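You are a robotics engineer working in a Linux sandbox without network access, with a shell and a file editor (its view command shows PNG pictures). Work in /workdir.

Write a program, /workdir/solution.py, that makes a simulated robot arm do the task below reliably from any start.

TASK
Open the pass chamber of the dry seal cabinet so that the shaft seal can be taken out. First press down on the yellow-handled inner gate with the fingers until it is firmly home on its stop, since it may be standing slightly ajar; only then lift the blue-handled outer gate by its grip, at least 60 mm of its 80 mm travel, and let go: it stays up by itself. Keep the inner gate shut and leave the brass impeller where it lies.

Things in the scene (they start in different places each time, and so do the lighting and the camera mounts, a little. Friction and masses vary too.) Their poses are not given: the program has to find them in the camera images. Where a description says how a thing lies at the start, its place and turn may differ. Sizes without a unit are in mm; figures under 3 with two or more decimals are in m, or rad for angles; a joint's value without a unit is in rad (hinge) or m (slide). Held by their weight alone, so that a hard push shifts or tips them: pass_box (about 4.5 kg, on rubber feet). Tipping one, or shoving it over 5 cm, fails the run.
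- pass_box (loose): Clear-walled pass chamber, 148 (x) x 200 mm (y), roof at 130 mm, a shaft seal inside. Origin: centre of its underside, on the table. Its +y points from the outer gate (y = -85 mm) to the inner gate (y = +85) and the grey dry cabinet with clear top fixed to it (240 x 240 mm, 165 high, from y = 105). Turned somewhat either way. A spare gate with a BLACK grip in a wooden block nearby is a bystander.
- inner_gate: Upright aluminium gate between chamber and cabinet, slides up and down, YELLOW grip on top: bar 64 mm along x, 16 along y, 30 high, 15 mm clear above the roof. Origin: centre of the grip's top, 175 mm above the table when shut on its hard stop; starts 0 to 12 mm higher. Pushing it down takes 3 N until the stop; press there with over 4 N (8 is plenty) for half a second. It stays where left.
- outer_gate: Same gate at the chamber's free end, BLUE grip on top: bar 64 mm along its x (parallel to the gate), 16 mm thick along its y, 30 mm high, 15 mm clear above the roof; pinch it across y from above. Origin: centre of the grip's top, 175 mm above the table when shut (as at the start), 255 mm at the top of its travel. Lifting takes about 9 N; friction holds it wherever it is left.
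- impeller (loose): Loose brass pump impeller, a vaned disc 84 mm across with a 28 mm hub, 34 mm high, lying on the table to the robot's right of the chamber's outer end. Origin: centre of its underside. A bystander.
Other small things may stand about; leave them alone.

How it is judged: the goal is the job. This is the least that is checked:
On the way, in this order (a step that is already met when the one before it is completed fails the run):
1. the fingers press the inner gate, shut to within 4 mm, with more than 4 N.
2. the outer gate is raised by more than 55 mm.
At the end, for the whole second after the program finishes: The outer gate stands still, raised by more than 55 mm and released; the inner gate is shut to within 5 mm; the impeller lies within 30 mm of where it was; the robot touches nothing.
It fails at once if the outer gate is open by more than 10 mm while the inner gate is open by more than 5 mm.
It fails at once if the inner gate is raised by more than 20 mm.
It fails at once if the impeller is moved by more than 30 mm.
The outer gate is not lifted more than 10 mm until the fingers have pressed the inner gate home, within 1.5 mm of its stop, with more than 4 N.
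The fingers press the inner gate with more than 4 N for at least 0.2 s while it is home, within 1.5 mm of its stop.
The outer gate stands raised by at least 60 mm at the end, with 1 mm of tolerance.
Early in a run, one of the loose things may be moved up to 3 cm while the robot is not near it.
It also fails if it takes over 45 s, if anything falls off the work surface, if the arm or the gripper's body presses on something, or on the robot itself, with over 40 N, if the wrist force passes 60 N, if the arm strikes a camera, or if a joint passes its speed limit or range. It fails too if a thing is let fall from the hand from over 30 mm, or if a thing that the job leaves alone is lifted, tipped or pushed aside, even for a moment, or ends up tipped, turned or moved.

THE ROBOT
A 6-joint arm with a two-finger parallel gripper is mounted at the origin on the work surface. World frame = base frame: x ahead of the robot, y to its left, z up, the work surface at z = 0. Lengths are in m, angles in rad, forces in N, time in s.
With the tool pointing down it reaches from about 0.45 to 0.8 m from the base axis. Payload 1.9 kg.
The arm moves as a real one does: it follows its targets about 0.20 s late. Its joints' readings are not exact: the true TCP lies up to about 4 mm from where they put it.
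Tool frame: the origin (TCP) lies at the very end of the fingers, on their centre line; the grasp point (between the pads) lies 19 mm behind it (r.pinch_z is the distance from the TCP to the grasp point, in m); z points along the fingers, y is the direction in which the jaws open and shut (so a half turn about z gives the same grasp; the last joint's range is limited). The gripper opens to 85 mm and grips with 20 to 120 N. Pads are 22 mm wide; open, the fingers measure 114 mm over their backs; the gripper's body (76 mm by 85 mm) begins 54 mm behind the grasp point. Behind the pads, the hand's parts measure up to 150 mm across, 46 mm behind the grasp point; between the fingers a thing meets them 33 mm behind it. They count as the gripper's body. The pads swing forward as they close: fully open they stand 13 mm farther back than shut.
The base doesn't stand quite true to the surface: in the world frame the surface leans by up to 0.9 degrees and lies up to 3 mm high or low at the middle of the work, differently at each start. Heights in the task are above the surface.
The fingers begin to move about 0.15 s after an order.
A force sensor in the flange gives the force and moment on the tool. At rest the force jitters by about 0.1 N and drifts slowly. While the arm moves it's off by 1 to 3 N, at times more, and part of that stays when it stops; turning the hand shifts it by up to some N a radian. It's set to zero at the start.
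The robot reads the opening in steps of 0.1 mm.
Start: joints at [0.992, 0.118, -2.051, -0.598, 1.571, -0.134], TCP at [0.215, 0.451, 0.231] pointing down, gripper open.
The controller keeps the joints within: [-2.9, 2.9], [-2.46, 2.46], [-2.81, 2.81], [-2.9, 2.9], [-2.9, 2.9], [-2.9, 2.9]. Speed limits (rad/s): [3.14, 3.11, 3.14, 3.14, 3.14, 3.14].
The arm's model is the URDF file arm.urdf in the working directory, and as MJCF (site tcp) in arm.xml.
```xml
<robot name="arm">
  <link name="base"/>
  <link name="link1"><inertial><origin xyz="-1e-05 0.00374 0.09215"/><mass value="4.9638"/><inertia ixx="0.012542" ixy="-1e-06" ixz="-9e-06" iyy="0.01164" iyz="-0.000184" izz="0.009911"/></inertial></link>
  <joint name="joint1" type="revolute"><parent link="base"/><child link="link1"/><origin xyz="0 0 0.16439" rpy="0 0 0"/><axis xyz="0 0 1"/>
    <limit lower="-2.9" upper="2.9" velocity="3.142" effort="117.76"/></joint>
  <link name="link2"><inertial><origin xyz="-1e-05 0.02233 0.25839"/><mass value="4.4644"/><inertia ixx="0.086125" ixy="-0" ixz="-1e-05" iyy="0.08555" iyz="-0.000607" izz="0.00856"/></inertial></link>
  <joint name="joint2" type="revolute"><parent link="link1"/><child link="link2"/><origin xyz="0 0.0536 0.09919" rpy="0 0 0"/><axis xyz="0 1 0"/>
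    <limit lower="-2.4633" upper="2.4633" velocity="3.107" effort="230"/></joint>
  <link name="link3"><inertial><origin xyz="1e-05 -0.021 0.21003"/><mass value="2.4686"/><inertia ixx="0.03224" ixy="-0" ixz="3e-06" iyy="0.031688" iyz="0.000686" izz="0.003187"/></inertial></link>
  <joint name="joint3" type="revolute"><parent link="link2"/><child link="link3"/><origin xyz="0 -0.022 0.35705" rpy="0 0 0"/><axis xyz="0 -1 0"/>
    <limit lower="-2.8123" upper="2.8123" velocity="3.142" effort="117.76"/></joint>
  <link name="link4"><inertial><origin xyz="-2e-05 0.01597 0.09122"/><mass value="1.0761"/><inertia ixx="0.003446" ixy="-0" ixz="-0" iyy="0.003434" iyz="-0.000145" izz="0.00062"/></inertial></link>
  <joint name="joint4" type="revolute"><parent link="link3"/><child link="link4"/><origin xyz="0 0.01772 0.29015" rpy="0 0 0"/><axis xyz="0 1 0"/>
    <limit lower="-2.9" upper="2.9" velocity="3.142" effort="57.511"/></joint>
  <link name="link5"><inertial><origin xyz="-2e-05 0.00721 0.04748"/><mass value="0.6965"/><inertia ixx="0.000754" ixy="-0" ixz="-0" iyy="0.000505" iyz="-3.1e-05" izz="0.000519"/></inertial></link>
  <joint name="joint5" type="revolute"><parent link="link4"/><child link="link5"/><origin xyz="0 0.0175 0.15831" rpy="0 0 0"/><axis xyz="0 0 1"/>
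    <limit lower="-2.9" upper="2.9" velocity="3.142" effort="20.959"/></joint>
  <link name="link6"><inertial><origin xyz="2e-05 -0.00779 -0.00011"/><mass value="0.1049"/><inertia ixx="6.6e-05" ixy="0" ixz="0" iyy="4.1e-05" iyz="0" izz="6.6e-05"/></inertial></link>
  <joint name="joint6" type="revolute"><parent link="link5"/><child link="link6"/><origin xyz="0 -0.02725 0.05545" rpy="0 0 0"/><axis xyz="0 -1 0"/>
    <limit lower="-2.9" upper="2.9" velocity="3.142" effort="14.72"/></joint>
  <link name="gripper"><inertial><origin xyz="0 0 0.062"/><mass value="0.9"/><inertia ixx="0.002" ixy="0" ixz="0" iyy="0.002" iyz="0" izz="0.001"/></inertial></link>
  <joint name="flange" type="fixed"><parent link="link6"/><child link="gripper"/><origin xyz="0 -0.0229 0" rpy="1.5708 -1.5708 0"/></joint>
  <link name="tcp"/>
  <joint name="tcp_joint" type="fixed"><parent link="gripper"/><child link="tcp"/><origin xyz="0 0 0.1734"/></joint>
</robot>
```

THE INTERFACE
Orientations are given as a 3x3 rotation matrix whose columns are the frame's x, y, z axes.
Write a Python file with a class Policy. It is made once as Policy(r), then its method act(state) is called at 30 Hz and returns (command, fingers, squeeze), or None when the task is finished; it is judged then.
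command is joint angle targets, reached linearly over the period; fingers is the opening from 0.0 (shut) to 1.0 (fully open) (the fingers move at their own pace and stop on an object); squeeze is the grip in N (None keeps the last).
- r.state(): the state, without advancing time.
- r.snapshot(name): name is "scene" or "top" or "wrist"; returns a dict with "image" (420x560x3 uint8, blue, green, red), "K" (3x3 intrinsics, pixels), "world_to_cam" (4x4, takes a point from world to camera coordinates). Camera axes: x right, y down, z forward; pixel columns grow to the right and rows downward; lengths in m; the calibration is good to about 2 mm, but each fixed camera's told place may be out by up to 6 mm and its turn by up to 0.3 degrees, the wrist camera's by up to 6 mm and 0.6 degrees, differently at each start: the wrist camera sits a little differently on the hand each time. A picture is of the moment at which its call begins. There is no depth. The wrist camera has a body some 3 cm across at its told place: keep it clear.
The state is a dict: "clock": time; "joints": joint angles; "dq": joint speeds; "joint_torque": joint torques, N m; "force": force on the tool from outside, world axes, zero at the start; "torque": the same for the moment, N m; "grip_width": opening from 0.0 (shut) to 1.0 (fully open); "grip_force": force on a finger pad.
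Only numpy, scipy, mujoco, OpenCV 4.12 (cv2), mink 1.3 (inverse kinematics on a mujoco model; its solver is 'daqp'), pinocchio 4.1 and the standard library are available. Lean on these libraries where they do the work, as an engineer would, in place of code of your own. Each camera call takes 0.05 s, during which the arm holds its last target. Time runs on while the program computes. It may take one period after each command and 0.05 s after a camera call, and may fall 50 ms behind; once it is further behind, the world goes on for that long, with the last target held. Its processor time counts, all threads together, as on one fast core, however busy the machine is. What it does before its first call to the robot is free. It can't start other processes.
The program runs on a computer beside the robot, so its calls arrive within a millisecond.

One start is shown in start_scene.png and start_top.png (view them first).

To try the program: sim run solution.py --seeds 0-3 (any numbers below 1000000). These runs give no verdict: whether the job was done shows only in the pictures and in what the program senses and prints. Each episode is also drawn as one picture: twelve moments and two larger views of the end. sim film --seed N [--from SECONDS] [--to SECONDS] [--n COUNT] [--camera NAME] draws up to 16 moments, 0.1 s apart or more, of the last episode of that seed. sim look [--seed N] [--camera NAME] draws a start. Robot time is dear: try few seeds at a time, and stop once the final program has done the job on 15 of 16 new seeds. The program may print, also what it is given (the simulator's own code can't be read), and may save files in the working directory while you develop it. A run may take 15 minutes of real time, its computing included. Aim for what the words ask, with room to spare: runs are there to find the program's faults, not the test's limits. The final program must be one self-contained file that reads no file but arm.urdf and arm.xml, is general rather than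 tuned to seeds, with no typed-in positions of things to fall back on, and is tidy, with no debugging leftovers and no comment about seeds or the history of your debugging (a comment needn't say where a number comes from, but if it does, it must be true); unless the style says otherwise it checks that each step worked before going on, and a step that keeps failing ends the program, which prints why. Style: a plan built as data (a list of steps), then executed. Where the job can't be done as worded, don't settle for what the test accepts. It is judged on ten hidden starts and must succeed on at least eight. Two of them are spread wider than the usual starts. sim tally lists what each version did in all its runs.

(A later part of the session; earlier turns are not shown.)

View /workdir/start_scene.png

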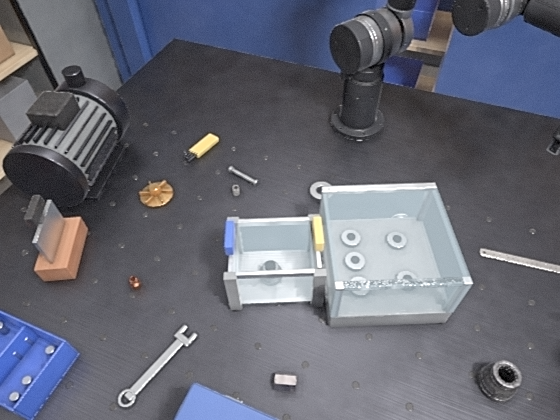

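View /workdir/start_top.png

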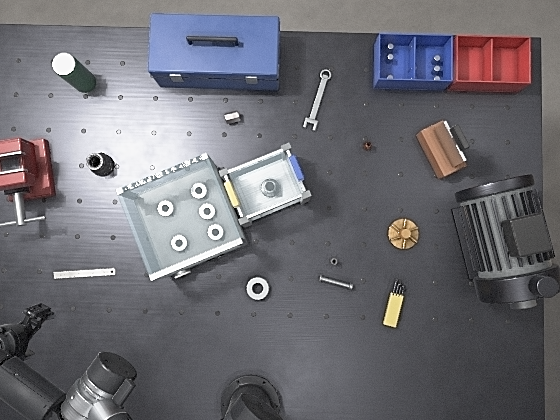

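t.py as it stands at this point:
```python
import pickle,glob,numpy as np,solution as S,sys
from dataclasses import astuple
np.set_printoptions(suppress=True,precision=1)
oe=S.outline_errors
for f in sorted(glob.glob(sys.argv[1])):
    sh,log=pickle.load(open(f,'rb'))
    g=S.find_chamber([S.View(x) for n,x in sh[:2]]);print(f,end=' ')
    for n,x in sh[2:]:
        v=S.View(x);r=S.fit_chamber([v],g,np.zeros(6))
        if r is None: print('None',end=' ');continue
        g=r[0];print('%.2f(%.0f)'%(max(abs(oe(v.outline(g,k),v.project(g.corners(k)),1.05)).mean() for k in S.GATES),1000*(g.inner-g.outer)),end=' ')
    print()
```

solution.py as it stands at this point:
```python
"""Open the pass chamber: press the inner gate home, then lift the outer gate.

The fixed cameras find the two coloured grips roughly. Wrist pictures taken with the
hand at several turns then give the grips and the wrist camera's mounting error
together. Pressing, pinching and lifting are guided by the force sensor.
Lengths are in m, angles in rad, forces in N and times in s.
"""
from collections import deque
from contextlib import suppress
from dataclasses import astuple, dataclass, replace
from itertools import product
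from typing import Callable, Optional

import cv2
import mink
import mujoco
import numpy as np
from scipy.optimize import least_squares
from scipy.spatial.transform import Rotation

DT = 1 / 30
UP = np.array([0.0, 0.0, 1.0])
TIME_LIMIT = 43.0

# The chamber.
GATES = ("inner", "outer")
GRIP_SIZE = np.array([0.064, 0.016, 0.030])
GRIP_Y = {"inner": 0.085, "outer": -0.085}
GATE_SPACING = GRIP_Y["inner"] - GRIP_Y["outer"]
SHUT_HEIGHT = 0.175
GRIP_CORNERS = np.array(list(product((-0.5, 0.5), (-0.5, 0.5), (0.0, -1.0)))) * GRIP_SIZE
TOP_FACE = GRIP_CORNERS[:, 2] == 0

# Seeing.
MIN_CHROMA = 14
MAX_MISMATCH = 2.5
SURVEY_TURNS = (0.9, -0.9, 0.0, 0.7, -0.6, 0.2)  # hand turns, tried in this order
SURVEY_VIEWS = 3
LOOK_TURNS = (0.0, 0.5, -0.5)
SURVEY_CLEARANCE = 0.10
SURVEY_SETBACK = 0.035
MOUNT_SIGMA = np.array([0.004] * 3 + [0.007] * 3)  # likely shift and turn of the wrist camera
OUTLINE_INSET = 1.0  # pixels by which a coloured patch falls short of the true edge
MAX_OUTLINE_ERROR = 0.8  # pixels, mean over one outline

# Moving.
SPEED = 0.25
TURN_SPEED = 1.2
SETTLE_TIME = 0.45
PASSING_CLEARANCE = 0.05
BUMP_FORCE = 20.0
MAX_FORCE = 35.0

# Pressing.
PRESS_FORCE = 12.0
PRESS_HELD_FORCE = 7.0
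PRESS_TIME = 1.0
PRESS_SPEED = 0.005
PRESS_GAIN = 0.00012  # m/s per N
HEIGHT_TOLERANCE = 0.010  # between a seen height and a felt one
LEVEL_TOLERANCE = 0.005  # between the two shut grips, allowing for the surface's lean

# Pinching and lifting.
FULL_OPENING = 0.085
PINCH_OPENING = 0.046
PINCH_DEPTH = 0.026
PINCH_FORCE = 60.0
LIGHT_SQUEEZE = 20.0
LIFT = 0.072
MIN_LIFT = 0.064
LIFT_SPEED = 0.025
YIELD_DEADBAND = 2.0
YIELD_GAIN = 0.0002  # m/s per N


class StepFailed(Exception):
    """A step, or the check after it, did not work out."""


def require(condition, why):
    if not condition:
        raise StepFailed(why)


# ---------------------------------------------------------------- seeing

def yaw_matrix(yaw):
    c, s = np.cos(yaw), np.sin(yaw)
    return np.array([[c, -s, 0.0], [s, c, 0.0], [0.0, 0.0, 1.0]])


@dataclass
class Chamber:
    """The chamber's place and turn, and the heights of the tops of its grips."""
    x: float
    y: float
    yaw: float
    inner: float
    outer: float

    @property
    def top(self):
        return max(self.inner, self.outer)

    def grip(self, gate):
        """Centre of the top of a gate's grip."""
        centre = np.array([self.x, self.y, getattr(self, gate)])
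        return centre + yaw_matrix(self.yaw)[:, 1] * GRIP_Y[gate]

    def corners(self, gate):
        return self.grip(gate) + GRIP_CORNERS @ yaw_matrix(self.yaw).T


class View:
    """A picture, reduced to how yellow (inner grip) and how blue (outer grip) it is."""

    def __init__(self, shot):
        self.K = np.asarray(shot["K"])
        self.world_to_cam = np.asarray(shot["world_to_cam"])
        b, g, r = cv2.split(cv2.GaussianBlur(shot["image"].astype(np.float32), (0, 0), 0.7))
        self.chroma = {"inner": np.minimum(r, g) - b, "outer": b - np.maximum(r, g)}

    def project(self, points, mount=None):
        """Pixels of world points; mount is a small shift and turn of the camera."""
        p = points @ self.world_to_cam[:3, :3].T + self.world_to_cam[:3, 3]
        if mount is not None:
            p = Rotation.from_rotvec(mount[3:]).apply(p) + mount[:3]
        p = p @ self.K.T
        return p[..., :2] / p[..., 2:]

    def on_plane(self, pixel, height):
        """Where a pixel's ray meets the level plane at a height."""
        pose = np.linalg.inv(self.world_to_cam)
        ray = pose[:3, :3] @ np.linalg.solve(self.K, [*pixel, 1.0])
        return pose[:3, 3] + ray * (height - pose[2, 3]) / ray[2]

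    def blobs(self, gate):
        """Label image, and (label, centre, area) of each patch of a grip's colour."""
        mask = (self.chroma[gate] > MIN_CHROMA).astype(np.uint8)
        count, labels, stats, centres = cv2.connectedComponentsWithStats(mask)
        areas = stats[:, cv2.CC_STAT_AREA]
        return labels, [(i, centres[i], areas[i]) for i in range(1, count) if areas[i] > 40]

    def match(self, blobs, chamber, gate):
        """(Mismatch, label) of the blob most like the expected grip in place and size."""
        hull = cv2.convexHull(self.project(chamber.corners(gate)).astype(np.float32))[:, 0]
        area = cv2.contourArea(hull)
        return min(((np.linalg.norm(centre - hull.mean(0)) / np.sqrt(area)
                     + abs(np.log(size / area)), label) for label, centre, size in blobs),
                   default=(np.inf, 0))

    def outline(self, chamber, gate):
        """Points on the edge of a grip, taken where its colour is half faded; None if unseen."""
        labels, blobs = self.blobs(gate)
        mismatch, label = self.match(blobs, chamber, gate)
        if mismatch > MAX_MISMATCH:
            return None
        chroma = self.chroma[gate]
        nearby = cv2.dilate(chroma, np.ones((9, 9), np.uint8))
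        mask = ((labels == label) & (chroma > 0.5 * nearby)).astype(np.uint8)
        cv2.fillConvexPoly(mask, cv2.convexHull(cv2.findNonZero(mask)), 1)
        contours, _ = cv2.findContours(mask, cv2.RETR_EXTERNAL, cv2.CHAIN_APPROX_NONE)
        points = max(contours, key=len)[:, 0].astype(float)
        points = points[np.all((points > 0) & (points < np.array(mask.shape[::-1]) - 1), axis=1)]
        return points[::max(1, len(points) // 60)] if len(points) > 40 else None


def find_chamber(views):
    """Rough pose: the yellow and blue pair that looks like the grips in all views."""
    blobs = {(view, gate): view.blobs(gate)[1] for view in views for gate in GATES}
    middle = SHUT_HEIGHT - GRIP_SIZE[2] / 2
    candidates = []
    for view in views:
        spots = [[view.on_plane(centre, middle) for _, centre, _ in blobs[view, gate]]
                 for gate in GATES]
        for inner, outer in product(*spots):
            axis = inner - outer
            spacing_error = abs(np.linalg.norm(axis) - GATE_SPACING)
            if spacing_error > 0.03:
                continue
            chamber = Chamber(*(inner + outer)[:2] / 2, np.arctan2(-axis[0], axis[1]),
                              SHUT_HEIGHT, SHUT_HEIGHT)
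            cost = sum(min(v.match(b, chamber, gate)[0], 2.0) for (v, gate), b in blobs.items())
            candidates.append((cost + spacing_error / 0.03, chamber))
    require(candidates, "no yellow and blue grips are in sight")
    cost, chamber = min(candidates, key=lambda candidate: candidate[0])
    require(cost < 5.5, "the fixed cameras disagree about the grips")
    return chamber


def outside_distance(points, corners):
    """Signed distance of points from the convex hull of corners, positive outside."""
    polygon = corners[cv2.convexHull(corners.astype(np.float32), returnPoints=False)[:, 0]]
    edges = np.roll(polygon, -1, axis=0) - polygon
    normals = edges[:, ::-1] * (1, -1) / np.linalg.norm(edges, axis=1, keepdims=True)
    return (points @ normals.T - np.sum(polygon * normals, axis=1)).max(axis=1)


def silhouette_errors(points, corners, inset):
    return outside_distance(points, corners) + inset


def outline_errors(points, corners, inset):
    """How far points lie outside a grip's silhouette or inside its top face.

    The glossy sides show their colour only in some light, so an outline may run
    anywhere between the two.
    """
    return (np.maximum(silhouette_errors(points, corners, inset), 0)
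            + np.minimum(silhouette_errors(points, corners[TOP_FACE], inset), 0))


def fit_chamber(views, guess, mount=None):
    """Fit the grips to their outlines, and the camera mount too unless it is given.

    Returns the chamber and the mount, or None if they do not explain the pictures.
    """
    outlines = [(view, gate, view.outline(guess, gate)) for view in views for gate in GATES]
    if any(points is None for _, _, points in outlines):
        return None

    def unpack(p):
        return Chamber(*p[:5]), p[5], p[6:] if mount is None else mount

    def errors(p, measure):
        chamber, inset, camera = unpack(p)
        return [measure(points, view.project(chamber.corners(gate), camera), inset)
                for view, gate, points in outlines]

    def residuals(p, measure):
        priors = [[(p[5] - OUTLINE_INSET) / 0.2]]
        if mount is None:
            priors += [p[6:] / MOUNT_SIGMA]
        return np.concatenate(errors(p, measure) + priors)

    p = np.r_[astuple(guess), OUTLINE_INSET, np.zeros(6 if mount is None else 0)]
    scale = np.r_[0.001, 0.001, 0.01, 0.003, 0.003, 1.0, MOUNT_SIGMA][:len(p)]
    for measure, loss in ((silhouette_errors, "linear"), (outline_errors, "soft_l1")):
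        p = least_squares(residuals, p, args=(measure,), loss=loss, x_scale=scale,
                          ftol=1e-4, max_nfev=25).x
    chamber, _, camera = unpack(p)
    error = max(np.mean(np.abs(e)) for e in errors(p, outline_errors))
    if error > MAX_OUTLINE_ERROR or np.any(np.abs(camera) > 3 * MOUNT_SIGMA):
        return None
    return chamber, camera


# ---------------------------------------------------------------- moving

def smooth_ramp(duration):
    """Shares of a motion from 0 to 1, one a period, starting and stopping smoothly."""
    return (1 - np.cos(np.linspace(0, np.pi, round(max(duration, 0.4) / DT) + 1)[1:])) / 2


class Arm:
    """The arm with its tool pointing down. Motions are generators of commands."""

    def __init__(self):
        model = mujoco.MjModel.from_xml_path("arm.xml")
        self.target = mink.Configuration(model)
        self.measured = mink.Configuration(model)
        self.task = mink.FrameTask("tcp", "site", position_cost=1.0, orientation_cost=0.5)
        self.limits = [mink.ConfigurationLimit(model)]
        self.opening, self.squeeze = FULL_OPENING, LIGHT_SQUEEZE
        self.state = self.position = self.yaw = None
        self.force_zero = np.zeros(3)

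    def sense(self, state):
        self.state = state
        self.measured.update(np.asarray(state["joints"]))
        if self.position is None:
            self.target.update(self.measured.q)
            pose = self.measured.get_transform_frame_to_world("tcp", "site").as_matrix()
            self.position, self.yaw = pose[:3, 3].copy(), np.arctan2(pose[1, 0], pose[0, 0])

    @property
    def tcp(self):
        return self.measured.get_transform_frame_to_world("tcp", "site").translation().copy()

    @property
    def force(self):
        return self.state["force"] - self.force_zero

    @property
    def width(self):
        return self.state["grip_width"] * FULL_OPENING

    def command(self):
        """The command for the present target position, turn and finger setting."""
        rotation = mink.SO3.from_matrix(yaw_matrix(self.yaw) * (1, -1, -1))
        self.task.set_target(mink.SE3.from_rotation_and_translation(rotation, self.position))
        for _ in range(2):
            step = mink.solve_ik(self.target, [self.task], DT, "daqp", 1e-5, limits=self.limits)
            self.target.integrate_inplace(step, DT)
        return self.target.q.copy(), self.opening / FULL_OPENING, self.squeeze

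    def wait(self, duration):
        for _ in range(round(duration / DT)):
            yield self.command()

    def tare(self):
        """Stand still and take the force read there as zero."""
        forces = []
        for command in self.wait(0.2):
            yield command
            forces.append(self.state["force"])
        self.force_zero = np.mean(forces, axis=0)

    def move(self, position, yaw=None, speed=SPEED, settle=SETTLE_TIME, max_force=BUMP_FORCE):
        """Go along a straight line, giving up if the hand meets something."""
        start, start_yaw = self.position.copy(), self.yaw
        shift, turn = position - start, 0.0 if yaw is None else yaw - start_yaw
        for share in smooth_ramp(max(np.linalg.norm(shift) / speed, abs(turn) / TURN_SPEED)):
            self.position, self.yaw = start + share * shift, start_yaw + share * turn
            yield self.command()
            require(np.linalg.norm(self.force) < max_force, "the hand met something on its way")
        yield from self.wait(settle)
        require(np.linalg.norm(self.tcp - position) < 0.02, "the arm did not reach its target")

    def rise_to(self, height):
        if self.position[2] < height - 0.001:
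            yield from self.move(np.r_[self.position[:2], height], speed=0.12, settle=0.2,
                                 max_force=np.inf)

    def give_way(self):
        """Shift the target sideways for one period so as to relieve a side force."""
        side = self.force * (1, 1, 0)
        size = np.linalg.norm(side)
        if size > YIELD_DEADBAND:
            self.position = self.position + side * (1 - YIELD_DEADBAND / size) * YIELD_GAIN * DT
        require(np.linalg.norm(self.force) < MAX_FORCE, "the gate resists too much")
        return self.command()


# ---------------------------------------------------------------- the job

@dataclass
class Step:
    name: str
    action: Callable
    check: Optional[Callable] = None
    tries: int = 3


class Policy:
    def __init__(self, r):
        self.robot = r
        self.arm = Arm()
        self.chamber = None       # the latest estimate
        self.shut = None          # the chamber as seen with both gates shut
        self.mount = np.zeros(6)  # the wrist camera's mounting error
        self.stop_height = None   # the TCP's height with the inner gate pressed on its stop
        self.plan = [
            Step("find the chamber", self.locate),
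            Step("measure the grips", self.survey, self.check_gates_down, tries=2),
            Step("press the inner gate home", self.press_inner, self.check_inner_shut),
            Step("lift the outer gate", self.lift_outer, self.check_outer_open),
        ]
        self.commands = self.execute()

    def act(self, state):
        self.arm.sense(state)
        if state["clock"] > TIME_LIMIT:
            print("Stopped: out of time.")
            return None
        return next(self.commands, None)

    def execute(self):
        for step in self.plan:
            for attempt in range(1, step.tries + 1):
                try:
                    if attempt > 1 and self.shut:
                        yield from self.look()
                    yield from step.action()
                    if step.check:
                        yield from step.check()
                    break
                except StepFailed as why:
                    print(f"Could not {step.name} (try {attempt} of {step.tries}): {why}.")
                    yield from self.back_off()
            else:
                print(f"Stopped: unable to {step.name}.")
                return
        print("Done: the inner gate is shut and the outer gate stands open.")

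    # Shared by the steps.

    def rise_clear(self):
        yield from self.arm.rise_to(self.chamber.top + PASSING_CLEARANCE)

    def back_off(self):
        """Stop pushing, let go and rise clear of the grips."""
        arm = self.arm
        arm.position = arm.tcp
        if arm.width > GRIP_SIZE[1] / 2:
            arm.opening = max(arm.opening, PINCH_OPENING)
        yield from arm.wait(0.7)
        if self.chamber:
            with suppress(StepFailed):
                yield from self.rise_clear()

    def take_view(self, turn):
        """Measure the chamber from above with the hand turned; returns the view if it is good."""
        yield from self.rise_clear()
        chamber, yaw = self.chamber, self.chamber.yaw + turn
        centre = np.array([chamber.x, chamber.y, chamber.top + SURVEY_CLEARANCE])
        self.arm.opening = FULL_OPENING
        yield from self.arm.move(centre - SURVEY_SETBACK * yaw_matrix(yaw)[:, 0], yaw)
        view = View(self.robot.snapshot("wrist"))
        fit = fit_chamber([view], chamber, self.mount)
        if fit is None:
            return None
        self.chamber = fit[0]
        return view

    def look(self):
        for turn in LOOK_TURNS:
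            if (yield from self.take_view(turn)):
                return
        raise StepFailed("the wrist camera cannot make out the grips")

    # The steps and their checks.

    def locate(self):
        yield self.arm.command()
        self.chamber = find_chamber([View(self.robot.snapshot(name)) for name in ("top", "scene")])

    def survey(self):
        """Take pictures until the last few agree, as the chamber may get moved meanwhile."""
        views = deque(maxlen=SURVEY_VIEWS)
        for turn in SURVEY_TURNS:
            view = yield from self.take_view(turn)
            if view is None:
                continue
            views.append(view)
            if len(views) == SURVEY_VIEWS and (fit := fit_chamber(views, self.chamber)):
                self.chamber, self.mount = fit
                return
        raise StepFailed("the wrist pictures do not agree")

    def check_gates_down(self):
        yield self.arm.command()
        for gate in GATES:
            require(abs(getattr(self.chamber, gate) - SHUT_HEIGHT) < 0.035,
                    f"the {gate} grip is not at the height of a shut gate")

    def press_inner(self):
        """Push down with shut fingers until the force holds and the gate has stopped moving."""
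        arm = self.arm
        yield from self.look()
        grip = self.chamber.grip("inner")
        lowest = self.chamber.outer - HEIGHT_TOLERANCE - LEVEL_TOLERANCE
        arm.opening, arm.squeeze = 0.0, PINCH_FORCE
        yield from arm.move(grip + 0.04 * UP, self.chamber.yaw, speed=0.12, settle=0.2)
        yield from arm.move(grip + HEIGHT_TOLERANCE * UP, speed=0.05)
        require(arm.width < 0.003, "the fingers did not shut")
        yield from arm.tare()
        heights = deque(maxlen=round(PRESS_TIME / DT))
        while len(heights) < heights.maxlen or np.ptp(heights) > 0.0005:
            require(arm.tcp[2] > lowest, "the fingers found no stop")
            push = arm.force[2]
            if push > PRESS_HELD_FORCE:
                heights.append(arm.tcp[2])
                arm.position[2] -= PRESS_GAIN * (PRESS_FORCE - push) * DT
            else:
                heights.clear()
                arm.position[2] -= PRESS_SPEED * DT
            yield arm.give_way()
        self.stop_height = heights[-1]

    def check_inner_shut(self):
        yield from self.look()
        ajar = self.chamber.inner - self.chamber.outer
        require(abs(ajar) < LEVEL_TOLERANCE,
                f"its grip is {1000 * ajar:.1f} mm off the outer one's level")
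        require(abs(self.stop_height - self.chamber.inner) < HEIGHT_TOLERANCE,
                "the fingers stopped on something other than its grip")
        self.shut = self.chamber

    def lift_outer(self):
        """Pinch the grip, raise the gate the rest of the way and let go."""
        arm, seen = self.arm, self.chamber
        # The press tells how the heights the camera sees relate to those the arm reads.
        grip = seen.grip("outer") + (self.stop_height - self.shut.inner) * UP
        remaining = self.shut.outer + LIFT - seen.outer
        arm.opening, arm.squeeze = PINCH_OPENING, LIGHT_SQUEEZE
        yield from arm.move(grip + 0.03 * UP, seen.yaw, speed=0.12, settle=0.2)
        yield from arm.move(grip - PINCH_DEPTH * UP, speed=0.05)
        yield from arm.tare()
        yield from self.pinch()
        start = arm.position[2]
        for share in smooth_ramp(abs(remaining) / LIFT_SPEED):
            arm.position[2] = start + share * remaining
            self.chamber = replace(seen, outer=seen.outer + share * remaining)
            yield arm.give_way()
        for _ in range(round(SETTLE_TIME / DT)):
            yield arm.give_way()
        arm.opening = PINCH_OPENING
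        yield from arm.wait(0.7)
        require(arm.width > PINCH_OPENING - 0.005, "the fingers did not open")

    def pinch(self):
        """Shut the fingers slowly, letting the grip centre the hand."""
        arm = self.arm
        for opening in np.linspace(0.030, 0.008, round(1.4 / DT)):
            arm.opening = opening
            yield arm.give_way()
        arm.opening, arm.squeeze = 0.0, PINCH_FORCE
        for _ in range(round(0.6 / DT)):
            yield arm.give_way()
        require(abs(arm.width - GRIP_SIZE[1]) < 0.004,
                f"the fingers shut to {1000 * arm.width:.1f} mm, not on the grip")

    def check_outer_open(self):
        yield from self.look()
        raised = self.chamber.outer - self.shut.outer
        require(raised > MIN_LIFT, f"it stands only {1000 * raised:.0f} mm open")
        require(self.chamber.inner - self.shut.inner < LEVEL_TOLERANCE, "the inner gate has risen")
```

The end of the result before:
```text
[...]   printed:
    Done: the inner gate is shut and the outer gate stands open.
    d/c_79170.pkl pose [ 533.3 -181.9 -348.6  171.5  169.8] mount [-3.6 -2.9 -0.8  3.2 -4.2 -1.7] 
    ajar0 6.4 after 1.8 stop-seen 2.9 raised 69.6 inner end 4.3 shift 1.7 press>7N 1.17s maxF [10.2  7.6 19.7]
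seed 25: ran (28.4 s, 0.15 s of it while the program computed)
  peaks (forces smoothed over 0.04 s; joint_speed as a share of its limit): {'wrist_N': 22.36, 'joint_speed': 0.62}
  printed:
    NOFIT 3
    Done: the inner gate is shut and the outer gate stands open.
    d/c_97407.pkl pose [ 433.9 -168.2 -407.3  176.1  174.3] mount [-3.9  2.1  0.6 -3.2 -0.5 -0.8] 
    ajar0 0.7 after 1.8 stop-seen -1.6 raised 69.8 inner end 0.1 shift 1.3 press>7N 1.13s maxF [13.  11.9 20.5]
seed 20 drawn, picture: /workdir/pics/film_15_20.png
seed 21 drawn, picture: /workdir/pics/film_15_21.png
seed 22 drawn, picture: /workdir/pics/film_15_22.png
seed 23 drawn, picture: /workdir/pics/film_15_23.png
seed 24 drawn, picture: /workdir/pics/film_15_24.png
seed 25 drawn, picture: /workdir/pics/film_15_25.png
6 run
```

```bash
cd /workdir; cat > t2.py <<'E'
import pickle,glob,numpy as np,solution as S,sys,cv2
from scipy.ndimage import map_coordinates, gaussian_filter1d
np.set_printoptions(suppress=True,precision=1)
def mk(hull,sub):
  def outline(self, chamber, gate):
        labels, blobs = self.blobs(gate)
        mismatch, label = self.match(blobs, chamber, gate)
        if mismatch > 2.5: return None
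        chroma = self.chroma[gate]
        nearby = cv2.dilate(chroma, np.ones((9, 9), np.uint8))
        mask = ((labels == label) & (chroma > 0.5 * nearby)).astype(np.uint8)
        if hull: cv2.fillConvexPoly(mask, cv2.convexHull(cv2.findNonZero(mask)), 1)
        contours, _ = cv2.findContours(mask, cv2.RETR_EXTERNAL, cv2.CHAIN_APPROX_NONE)
        points = max(contours, key=len)[:, 0].astype(float)
        if sub:
            ix=points[:,1].astype(int),points[:,0].astype(int)
            gy,gx=np.gradient(chroma); g=np.c_[gx[ix],gy[ix]]; n=np.linalg.norm(g,axis=1,keepdims=True)+1e-6
            points=points-g/n*np.clip((chroma-.5*nearby)[ix][:,None]/n,0,1)
        return points if sub==2 else points[::max(1, len(points) // 60)]
  return outline
D=[pickle.load(open(f,'rb'))[0] for f in sorted(glob.glob('d/[bc]_*'))]
for hull,sub in((1,0),(0,0),(0,1),(0,2)):
  S.View.outline=mk(hull,sub);S.OUTLINE_INSET=0.6 if sub else 1.0;print(hull,sub)
  for sh in D:
    g=S.find_chamber([S.View(x) for n,x in sh[:2]]);o=[]
    for i,(n,x) in enumerate(sh[2:]):
        if np.linalg.inv(x['world_to_cam'])[2,3]>.46: g.outer=g.inner+.07
        r=S.fit_chamber([S.View(x)],g,np.zeros(6))
        if r is None: o.append('    None   ');continue
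        g=r[0];o.append('%.1f/%.1f'%(1000*g.inner,1000*g.outer))
    print('  ',*o)
E
python t2.py
python -c "
import pickle,numpy as np,cv2
np.set_printoptions(suppress=True,precision=1,linewidth=200)
L=pickle.load(open('d/c_90898.pkl','rb'))[1]
for l in L[::5]:
  if np.linalg.norm(l[7:10])>8: print(round(l[0],2),l[1:7]*1000,l[7:10],round(l[10]*1000,1),round(l[11]))
a=[x['image'] for n,x in pickle.load(open('d/c_27614.pkl','rb'))[0][2:]]+[x['image'] for n,x in pickle.load(open('d/c_90898.pkl','rb'))[0][5:]]
cv2.imwrite('m.png',np.vstack([np.hstack(a[i:i+3]) for i in (0,3,6)]))
"
```

View /workdir/m.png

```text
1 0
   178.1/176.0 180.7/174.1 181.4/172.6 179.7/175.2 177.4/173.8 177.4/246.3
   191.0/179.8 191.8/179.0 191.1/179.7 189.8/180.5 192.5/177.9 181.0/177.8 180.9/251.1
       None    183.4/175.0 182.5/176.2 182.5/176.4 182.0/176.9 174.9/175.6 173.8/240.7
   343.0/134.7     None        None        None        None        None   
   177.8/167.4 179.0/168.1 177.9/169.8 178.3/169.1 171.7/169.1 176.5/239.0
   181.2/179.3 183.4/175.9 183.6/175.3 184.2/174.3 179.6/174.0 178.1/176.1 178.9/174.8 177.1/245.9
   175.4/171.5 175.6/170.6 177.2/169.3 177.5/169.3 175.8/170.9 170.4/170.7 170.6/240.0
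   177.3/175.1 176.2/174.8 176.8/174.1 175.5/175.5 176.2/174.5 176.5/174.4 176.7/244.2
0 0
   178.5/174.6 179.9/173.6 178.9/174.0 179.3/173.7 175.7/173.8 176.7/244.9
   190.4/179.3 191.5/177.8 190.9/177.7 189.5/179.5 191.1/177.7 179.5/177.8 180.6/249.6
       None    182.5/174.8 181.8/176.0 182.3/176.5 180.7/177.4 173.7/175.8 172.3/241.7
   341.6/138.5     None        None        None        None        None   
   181.3/168.0 178.3/166.7 176.9/168.7 177.3/168.1 170.9/167.4 174.9/238.6
   179.3/178.7 182.8/173.9 182.6/175.7 182.9/174.0 177.5/175.6 178.5/174.1 178.1/174.5 175.9/246.2
   175.6/170.4 174.9/169.5 175.2/169.3 174.9/170.7 175.7/168.7 170.7/168.0 168.6/240.0
   175.6/175.0 175.3/173.7 175.4/173.6 173.8/175.9 175.4/173.7 175.2/174.0 175.9/243.5
0 1
   178.7/174.7 179.8/173.7 179.3/174.0 179.7/173.6 175.5/174.7 177.6/244.3
   190.5/179.3 191.4/178.0 191.1/178.5 189.5/179.4 191.2/177.9 179.7/178.0 181.1/249.6
       None    182.2/175.4 181.8/176.9 180.6/177.3 181.7/176.4 173.6/177.0 172.3/242.1
   342.3/138.4     None        None        None        None        None   
   182.2/168.0 178.3/166.7 177.2/169.3 177.8/167.9 171.2/167.8 175.1/238.8
   181.2/177.9 182.6/174.4 182.9/175.4 183.4/174.3 177.6/176.1 179.1/173.7 178.6/174.5 178.5/244.1
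   175.7/170.0 174.9/169.4 175.4/169.8 174.4/170.9 174.8/170.4 170.8/168.3 169.2/240.0
   175.7/175.0 175.7/173.1 175.9/173.5 174.6/175.2 174.9/175.3 175.6/173.9 176.2/243.9
0 2
   178.7/175.0 179.9/174.1 179.6/173.8 179.6/174.1 176.1/174.3 178.4/244.0
   190.1/179.6 191.5/178.6 191.0/178.8 189.8/179.4 191.0/178.9 179.7/178.5 181.5/249.4
       None    182.3/175.2 181.5/177.2 181.1/176.9 181.7/176.7 173.7/177.0 172.0/242.2
   342.6/138.2     None        None        None        None        None   
   182.4/168.3 178.3/166.8 177.4/168.8 177.6/168.5 170.9/168.3 175.5/239.6
   181.6/178.3 182.7/174.7 182.7/176.7 183.6/175.4 178.1/176.1 179.2/174.7 178.7/175.6 177.9/245.5
   175.1/170.6 174.9/169.9 175.8/169.6 175.0/170.8 175.7/169.7 170.3/170.2 170.1/239.9
   175.8/175.5 175.7/173.7 175.5/174.9 175.4/175.3 175.9/174.7 175.7/174.8 176.6/243.6
4.82 [ 576.  -160.4  279.3  574.6 -149.7  280.8] [ 9.2 -4.5 -0.1] 85.0 0
4.98 [ 575.7 -155.9  280.1  574.4 -147.5  281.2] [ 8.6 -5.4  0.3] 85.0 0
5.15 [ 575.4 -153.   280.6  574.4 -147.1  281.2] [ 9.3 -6.9  0.2] 85.0 0
5.32 [ 575.2 -151.6  280.7  574.4 -147.1  281.2] [ 8.4 -8.5  0.5] 85.0 0
5.48 [ 574.7 -149.3  280.9  574.4 -147.1  281.2] [ 7.7 -8.   0.5] 85.0 0
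5.7 [ 574.5 -147.6  281.3  573.9 -148.3  281.3] [ 8.  -7.4  0.3] 85.0 0
5.87 [ 574.3 -147.4  281.3  570.9 -154.8  281.9] [ 8.3 -7.1  0.3] 85.0 0
6.03 [ 572.9 -149.3  281.7  566.8 -164.1  282.6] [ 7.1 -6.3 -0.2] 85.0 0
6.2 [ 569.4 -157.   282.4  563.5 -171.5  283.3] [ 8.4 -4.9  1.2] 85.0 0
14.37 [593.1 -87.8 175.2 592.9 -87.7 173.9] [-6.6  1.   8.8] -0.0 5
14.53 [593.2 -87.8 175.2 592.6 -87.7 173.9] [-9.9  1.8 12.5] -0.0 6
14.7 [593.2 -87.8 175.2 592.4 -87.6 173.9] [-10.    1.9  14.1] -0.0 7
14.87 [593.2 -87.8 175.1 592.1 -87.6 174. ] [-9.8  1.6 15.7] -0.0 8
15.03 [593.2 -87.8 175.1 591.9 -87.5 174.1] [-9.5  1.9 17. ] 0.0 9
15.2 [593.2 -87.8 175.1 591.6 -87.5 174.2] [-9.1  1.5 18.7] 0.0 9
15.37 [593.2 -87.8 175.1 591.5 -87.5 176.9] [-8.6  1.3 19.9] 0.0 10
23.97 [593.  -87.3 175.2 592.6 -87.2 173.7] [-9.4  2.  10. ] -0.0 5
24.13 [593.  -87.3 175.2 592.3 -87.1 173.7] [-11.4   2.5  12.8] -0.0 7
24.3 [593.  -87.3 175.1 592.  -87.  173.7] [-11.4   2.5  14.4] -0.0 8
24.47 [593.  -87.3 175.1 591.7 -87.  173.8] [-11.1   2.6  16.2] -0.0 9
24.63 [593.  -87.3 175.1 591.4 -86.9 173.9] [-11.    2.4  18. ] -0.0 9
24.8 [593.  -87.3 175.1 591.1 -86.8 174. ] [-10.7   2.3  19.9] -0.0 10
24.97 [593.  -87.3 175.1 591.  -86.8 180. ] [-9.8  2.3 21.5] -0.0 11
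30.52 [ 604.8 -256.6  144.6  604.6 -257.   144.6] [-7.  13.8  8.8] 16.9 7
30.68 [ 604.9 -256.3  144.5  604.3 -256.5  144.6] [-8.4 16.1 13. ] 15.8 20
30.85 [ 604.9 -256.3  144.5  604.1 -256.   144.6] [-7.7 15.5 14.9] 15.8 20
31.02 [ 605.  -256.3  144.6  603.9 -255.5  144.6] [-9.  17.  19.5] 15.1 62
31.18 [ 604.9 -256.3  144.6  603.6 -255.1  144.6] [-4.4 14.4 16.9] 15.1 62
31.35 [ 604.8 -256.2  144.6  603.6 -254.7  144.6] [ 0.7 11.3 14.1] 15.1 61
31.52 [ 604.8 -256.2  144.7  603.7 -254.4  144.7] [ 3.5  9.7 12.6] 15.1 61
31.68 [ 604.8 -256.2  144.7  603.8 -254.2  145.5] [ 4.9  9.  11.3] 15.1 61
31.85 [ 604.8 -256.2  144.7  603.9 -254.   147.5] [6.8 5.9 4.9] 15.1 60
32.02 [ 604.4 -256.1  144.8  604.2 -253.9  150.6] [ 9.2  0.1 -3.6] 15.1 59
32.18 [ 602.8 -255.8  145.   604.4 -254.   154.7] [ 7.3 -5.4 -8.7] 15.1 59
32.35 [ 601.9 -255.5  147.4  604.6 -254.1  159.7] [ 6.6 -5.3 -9.6] 15.1 59
32.52 [ 601.9 -255.5  151.7  604.7 -254.2  165.4] [ 4.2 -3.5 -8.2] 15.1 59
32.68 [ 601.9 -255.5  157.3  604.7 -254.3  171.5] [ 1.3 -0.7 -9. ] 15.1 59
32.85 [ 602.  -255.5  165.4  604.6 -254.2  178. ] [-7.9  1.7 -8.9] 15.1 59
33.02 [ 602.  -255.4  172.2  604.5 -254.2  184.6] [-6.9  1.7 -8.9] 15.1 59
33.18 [ 602.  -255.4  178.7  604.3 -254.1  191. ] [-6.3  2.4 -8.1] 15.1 59
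33.35 [ 602.  -255.3  185.3  604.2 -254.1  197.1] [-5.3  2.3 -8.9] 15.1 59
33.52 [ 601.9 -255.3  191.6  604.1 -254.   202.7] [-5.   2.4 -9.6] 15.1 59
33.68 [ 601.9 -255.2  197.4  604.  -254.   207.5] [-5.   0.9 -8.8] 15.1 59
33.85 [ 601.9 -255.2  202.6  603.9 -254.   211.4] [-3.8  1.2 -8.3] 15.1 59
34.02 [ 601.9 -255.2  207.   603.8 -253.9  214.3] [-4.   2.2 -9. ] 15.1 59
34.18 [ 601.9 -255.2  210.4  603.7 -253.9  216. ] [-4.6  0.8 -9. ] 15.1 59
34.35 [ 601.9 -255.1  212.6  603.6 -253.9  216.6] [-4.5  1.  -8.5] 15.1 59
34.52 [ 601.9 -255.1  214.   603.5 -253.9  216.6] [-5.   1.8 -8.9] 15.1 59
34.68 [ 601.9 -255.1  214.3  603.4 -253.9  216.6] [-4.2  1.  -8.7] 15.1 59
34.85 [ 601.9 -255.1  214.8  603.3 -253.9  216.6] [-6.  -0.6 -9. ] 15.1 59
```

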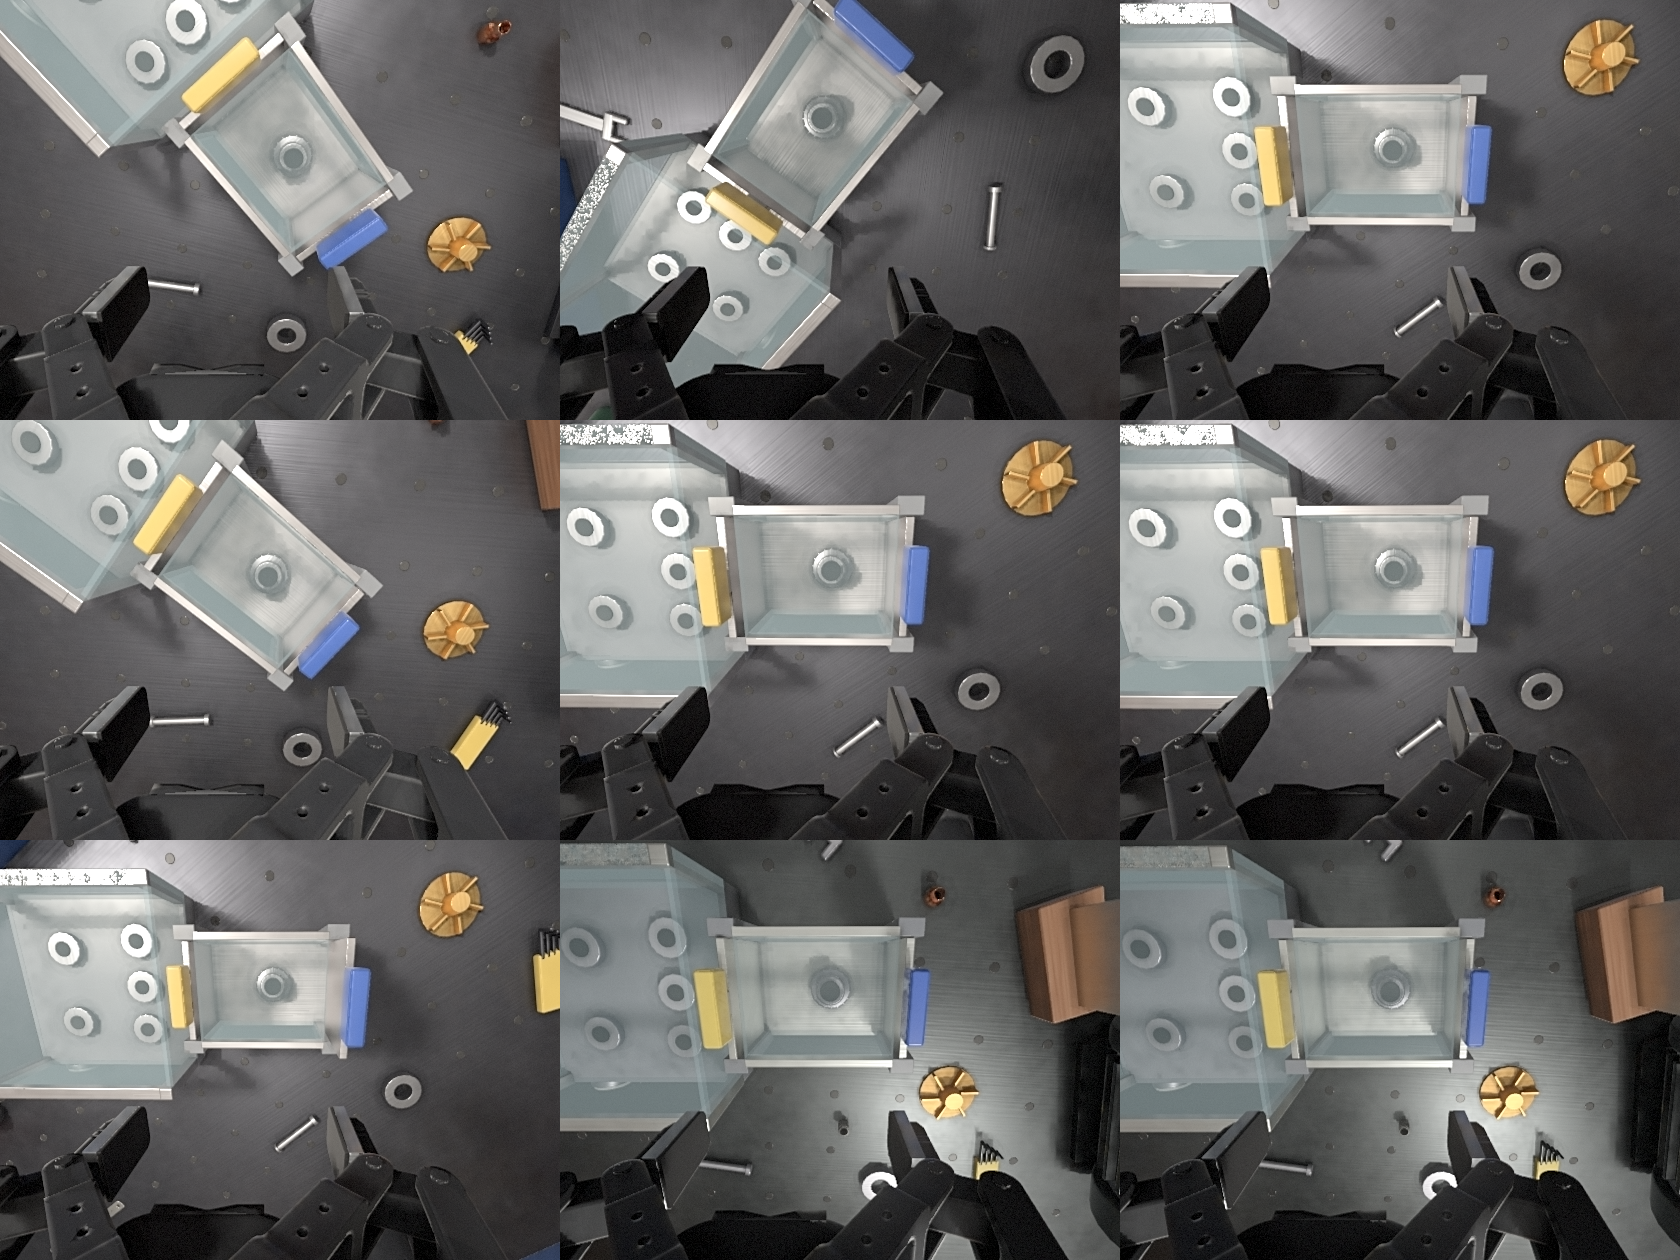

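```bash
cd /workdir; python - <<'E'
s=open('solution.py').read()
def R(a,b):
    global s
    assert s.count(a)==1,a
    s=s.replace(a,b)
def B(a,b,new):
    global s
    i=s.index(a);j=s.index(b,i) if b else len(s)
    s=s[:i]+new+s[j:]
R("        cv2.fillConvexPoly(mask, cv2.convexHull(cv2.findNonZero(mask)), 1)\n","")
R('''def silhouette_errors(points, corners, inset):
    return outside_distance(points, corners) + inset
''','''def centre_errors(points, corners, _inset):
    return points.mean(axis=0) - corners.mean(axis=0)
''')
R('''    return (np.maximum(silhouette_errors(points, corners, inset), 0)
            + np.minimum(silhouette_errors(points, corners[TOP_FACE], inset), 0))''','''    return (np.maximum(outside_distance(points, corners) + inset, 0)
            + np.minimum(outside_distance(points, corners[TOP_FACE]) + inset, 0))''')
B("    def unpack(p):","# ---------------------------------------------------------------- moving",'''    start = np.r_[astuple(guess), OUTLINE_INSET, np.zeros(6 if mount is None else 0)]
    sigma = np.r_[POSE_SIGMA, INSET_SIGMA, MOUNT_SIGMA][:len(start)]

    def unpack(offsets):
        p = start + offsets * sigma
        return Chamber(*p[:5]), p[5], p[6:] if mount is None else mount

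    def errors(offsets, measure):
        chamber, inset, camera = unpack(offsets)
        return [measure(points, view.project(chamber.corners(gate), camera), inset)
                for view, gate, points in outlines]

    def residuals(offsets, measure):
        return np.concatenate([*errors(offsets, measure), offsets])

    offsets = np.zeros(len(start))
    for measure, loss in ((centre_errors, "linear"), (outline_errors, "soft_l1")):
        offsets = least_squares(residuals, offsets, args=(measure,), loss=loss,
                                ftol=1e-4, max_nfev=30).x
    chamber, _, camera = unpack(offsets)
    error = max(np.mean(np.abs(e)) for e in errors(offsets, outline_errors))
    if error < MAX_OUTLINE_ERROR and chamber.plausible and np.all(np.abs(camera) < 3 * MOUNT_SIGMA):
        return chamber, camera
    return None


''')
R("        return None\n\n    start =","        return None\n    start =")
R('''    def grip(self, gate):''','''    @property
    def plausible(self):
        return all(-HEIGHT_SLACK < getattr(self, gate) - SHUT_HEIGHT < travel + HEIGHT_SLACK
                   for gate, travel in TRAVEL.items())

    def grip(self, gate):''')
R("SHUT_HEIGHT = 0.175\n",'SHUT_HEIGHT = 0.175\nTRAVEL = {"inner": 0.012, "outer": 0.080}  # how far above shut a grip may be found\n')
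R("MOUNT_SIGMA = ","STEREO_OFFSET = 0.05\nHEIGHT_SLACK = 0.025\nPOSE_SIGMA = np.array([0.03, 0.03, 0.2, 0.01, 0.01])  # likely errors of a guessed Chamber\nMOUNT_SIGMA = ")
R("MAX_OUTLINE_ERROR = ","INSET_SIGMA = 0.2\nMAX_OUTLINE_ERROR = ")
R("YIELD_GAIN = 0.0002","YIELD_GAIN = 0.00035")
R("BUMP_FORCE = 20.0","BUMP_FORCE = 22.0")
R('''        start, start_yaw = self.position.copy(), self.yaw
''','''        start, start_yaw, start_force = self.position.copy(), self.yaw, self.force
''')
R('''            require(np.linalg.norm(self.force) < max_force, "the hand met something on its way")''','''            require(np.linalg.norm(self.force - start_force) < max_force,
                    "the hand met something on its way")''')
R('''    check: Optional[Callable] = None
''','''    check: Optional[Callable] = None
    before_retry: Optional[Callable] = None
''')
B("            Step(\"measure the grips\"","        ]\n",'''            Step("measure the grips", self.survey, tries=2),
            Step("press the inner gate home", self.press_inner,
                 check=self.check_inner_shut, before_retry=self.look),
            Step("lift the outer gate", self.lift_outer,
                 check=self.check_outer_open, before_retry=self.look),
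''')
R('''                    if attempt > 1 and self.shut:
                        yield from self.look()''','''                    if attempt > 1 and step.before_retry:
                        yield from step.before_retry()''')
B("    def take_view","    # The steps and",'''    def take_view(self, turn, along=0.0):
        """Measure the chamber from above, with the hand turned and shifted along its y.

        Returns the view, or None if the grips cannot be made out in it.
        """
        yield from self.rise_clear()
        chamber, yaw = self.chamber, self.chamber.yaw + turn
        above = np.array([chamber.x, chamber.y, chamber.top + SURVEY_CLEARANCE])
        shift = along * yaw_matrix(chamber.yaw)[:, 1] - SURVEY_SETBACK * yaw_matrix(yaw)[:, 0]
        self.arm.opening = FULL_OPENING
        yield from self.arm.move(above + shift, yaw)
        view = View(self.robot.snapshot("wrist"))
        fit = fit_chamber([view], chamber, self.mount)
        if fit is None:
            return None
        self.chamber = fit[0]
        return view

    def look(self):
        """Measure the chamber from a pair of views, starting at its nearer end."""
        for turn in LOOK_TURNS:
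            nearer = min(GATES, key=lambda g: np.linalg.norm(self.chamber.grip(g) - self.arm.tcp))
            along = np.sign(GRIP_Y[nearer]) * STEREO_OFFSET
            views = [(yield from self.take_view(turn, along)),
                     (yield from self.take_view(turn, -along))]
            if all(views) and (fit := fit_chamber(views, self.chamber, self.mount)):
                self.chamber = fit[0]
                return
        raise StepFailed("the wrist camera cannot make out the grips")

''')
B("    def check_gates_down","    def press_inner","")
R('''        yield from self.look()
        grip = self.chamber.grip("inner")''','''        grip = self.chamber.grip("inner")''')
R('''            push = arm.force[2]
''','''            require(np.linalg.norm(arm.force) < MAX_FORCE, "the force on the fingers is too great")
            push = arm.force[2]
''')
R('''PRESS_SPEED * DT
            yield arm.give_way()''','''PRESS_SPEED * DT
            yield arm.command()''')
R('''        for opening in np.linspace(0.030, 0.008, round(1.4 / DT)):''','''        for opening in np.linspace(0.028, 0.006, round(1.6 / DT)):''')
open('solution.py','w').write(s)
E
cat > t.py <<'E'
import pickle,glob,numpy as np,solution as S,sys
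from dataclasses import replace
rng=np.random.default_rng(0);bad=n0=0
for f in sorted(glob.glob(sys.argv[1])):
    sh,log=pickle.load(open(f,'rb'))
    g=S.find_chamber([S.View(x) for n,x in sh[:2]]);print(f,end=' ')
    for i,(n,x) in enumerate(sh[2:]):
        if i>2 and np.linalg.inv(x['world_to_cam'])[2,3]>.46: g.outer=g.inner+.07
        v=S.View(x);r=S.fit_chamber([v],g,np.zeros(6))
        if r is None: print('None',end=' ');continue
        g=r[0];print('%.1f/%.1f'%(1000*g.inner,1000*g.outer),end=' ')
        for k in range(6):
            a=rng.uniform(0,7);h=replace(g,x=g.x+.04*np.cos(a),y=g.y+.04*np.sin(a),yaw=g.yaw+rng.uniform(-.15,.15),inner=.175,outer=g.outer+rng.uniform(-.008,.008) if k else .175 if g.outer>.2 else .247)
            r=S.fit_chamber([v],h,np.zeros(6));n0+=1
            if r is None or abs(np.array(S.astuple(r[0]))-S.astuple(g))[[0,1,3,4]].max()>.002: bad+=1;print('[',k,r and np.round(np.array(S.astuple(r[0]))-S.astuple(g),3),']',end='')
    print()
print(bad,n0)
E
python t.py 'd/[abc]_*'
```

```text
d/a_24179.pkl 189.3/179.5 191.3/177.7 190.1/178.1 
d/a_45177.pkl 175.9/168.6 176.7/168.4 176.4/168.1 [ 0 None ]
d/a_57801.pkl 170.2/168.3 [ 0 None ]170.9/168.4 171.0/168.2 
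d/b_12732.pkl 178.4/174.7 179.7/173.9 178.9/174.0 179.3/173.7 175.8/173.8 176.9/244.4 
d/b_24179.pkl 190.2/179.3 191.4/177.9 190.9/177.7 189.5/179.4 191.0/177.8 179.6/177.7 180.6/249.6 
d/c_27614.pkl 182.6/176.9 182.2/175.5 [ 0 None ]181.8/176.0 181.9/176.6 180.7/177.3 173.8/175.8 172.2/241.7 
d/c_49798.pkl 186.9/182.7 188.8/178.0 [ 1 [-0.    -0.     0.    -0.    -0.003] ][ 3 [-0.    -0.     0.    -0.    -0.003] ][ 4 [-0.    -0.    -0.    -0.    -0.004] ]188.3/180.9 187.3/182.8 180.2/181.3 179.3/251.3 
d/c_79170.pkl 181.0/168.1 178.3/166.7 177.0/168.6 177.3/168.1 171.0/167.2 174.8/238.8 
d/c_90898.pkl 179.2/178.7 182.7/174.1 182.6/175.6 182.9/174.1 177.5/175.5 178.4/174.2 178.1/174.5 175.9/246.2 
d/c_93434.pkl 174.5/171.3 174.9/169.5 175.2/169.3 175.5/170.4 174.6/170.1 170.8/168.0 168.7/239.9 
d/c_97407.pkl 176.3/174.4 175.3/173.7 175.4/173.6 174.3/175.5 175.3/173.8 175.2/174.0 175.9/243.6 
6 378
```

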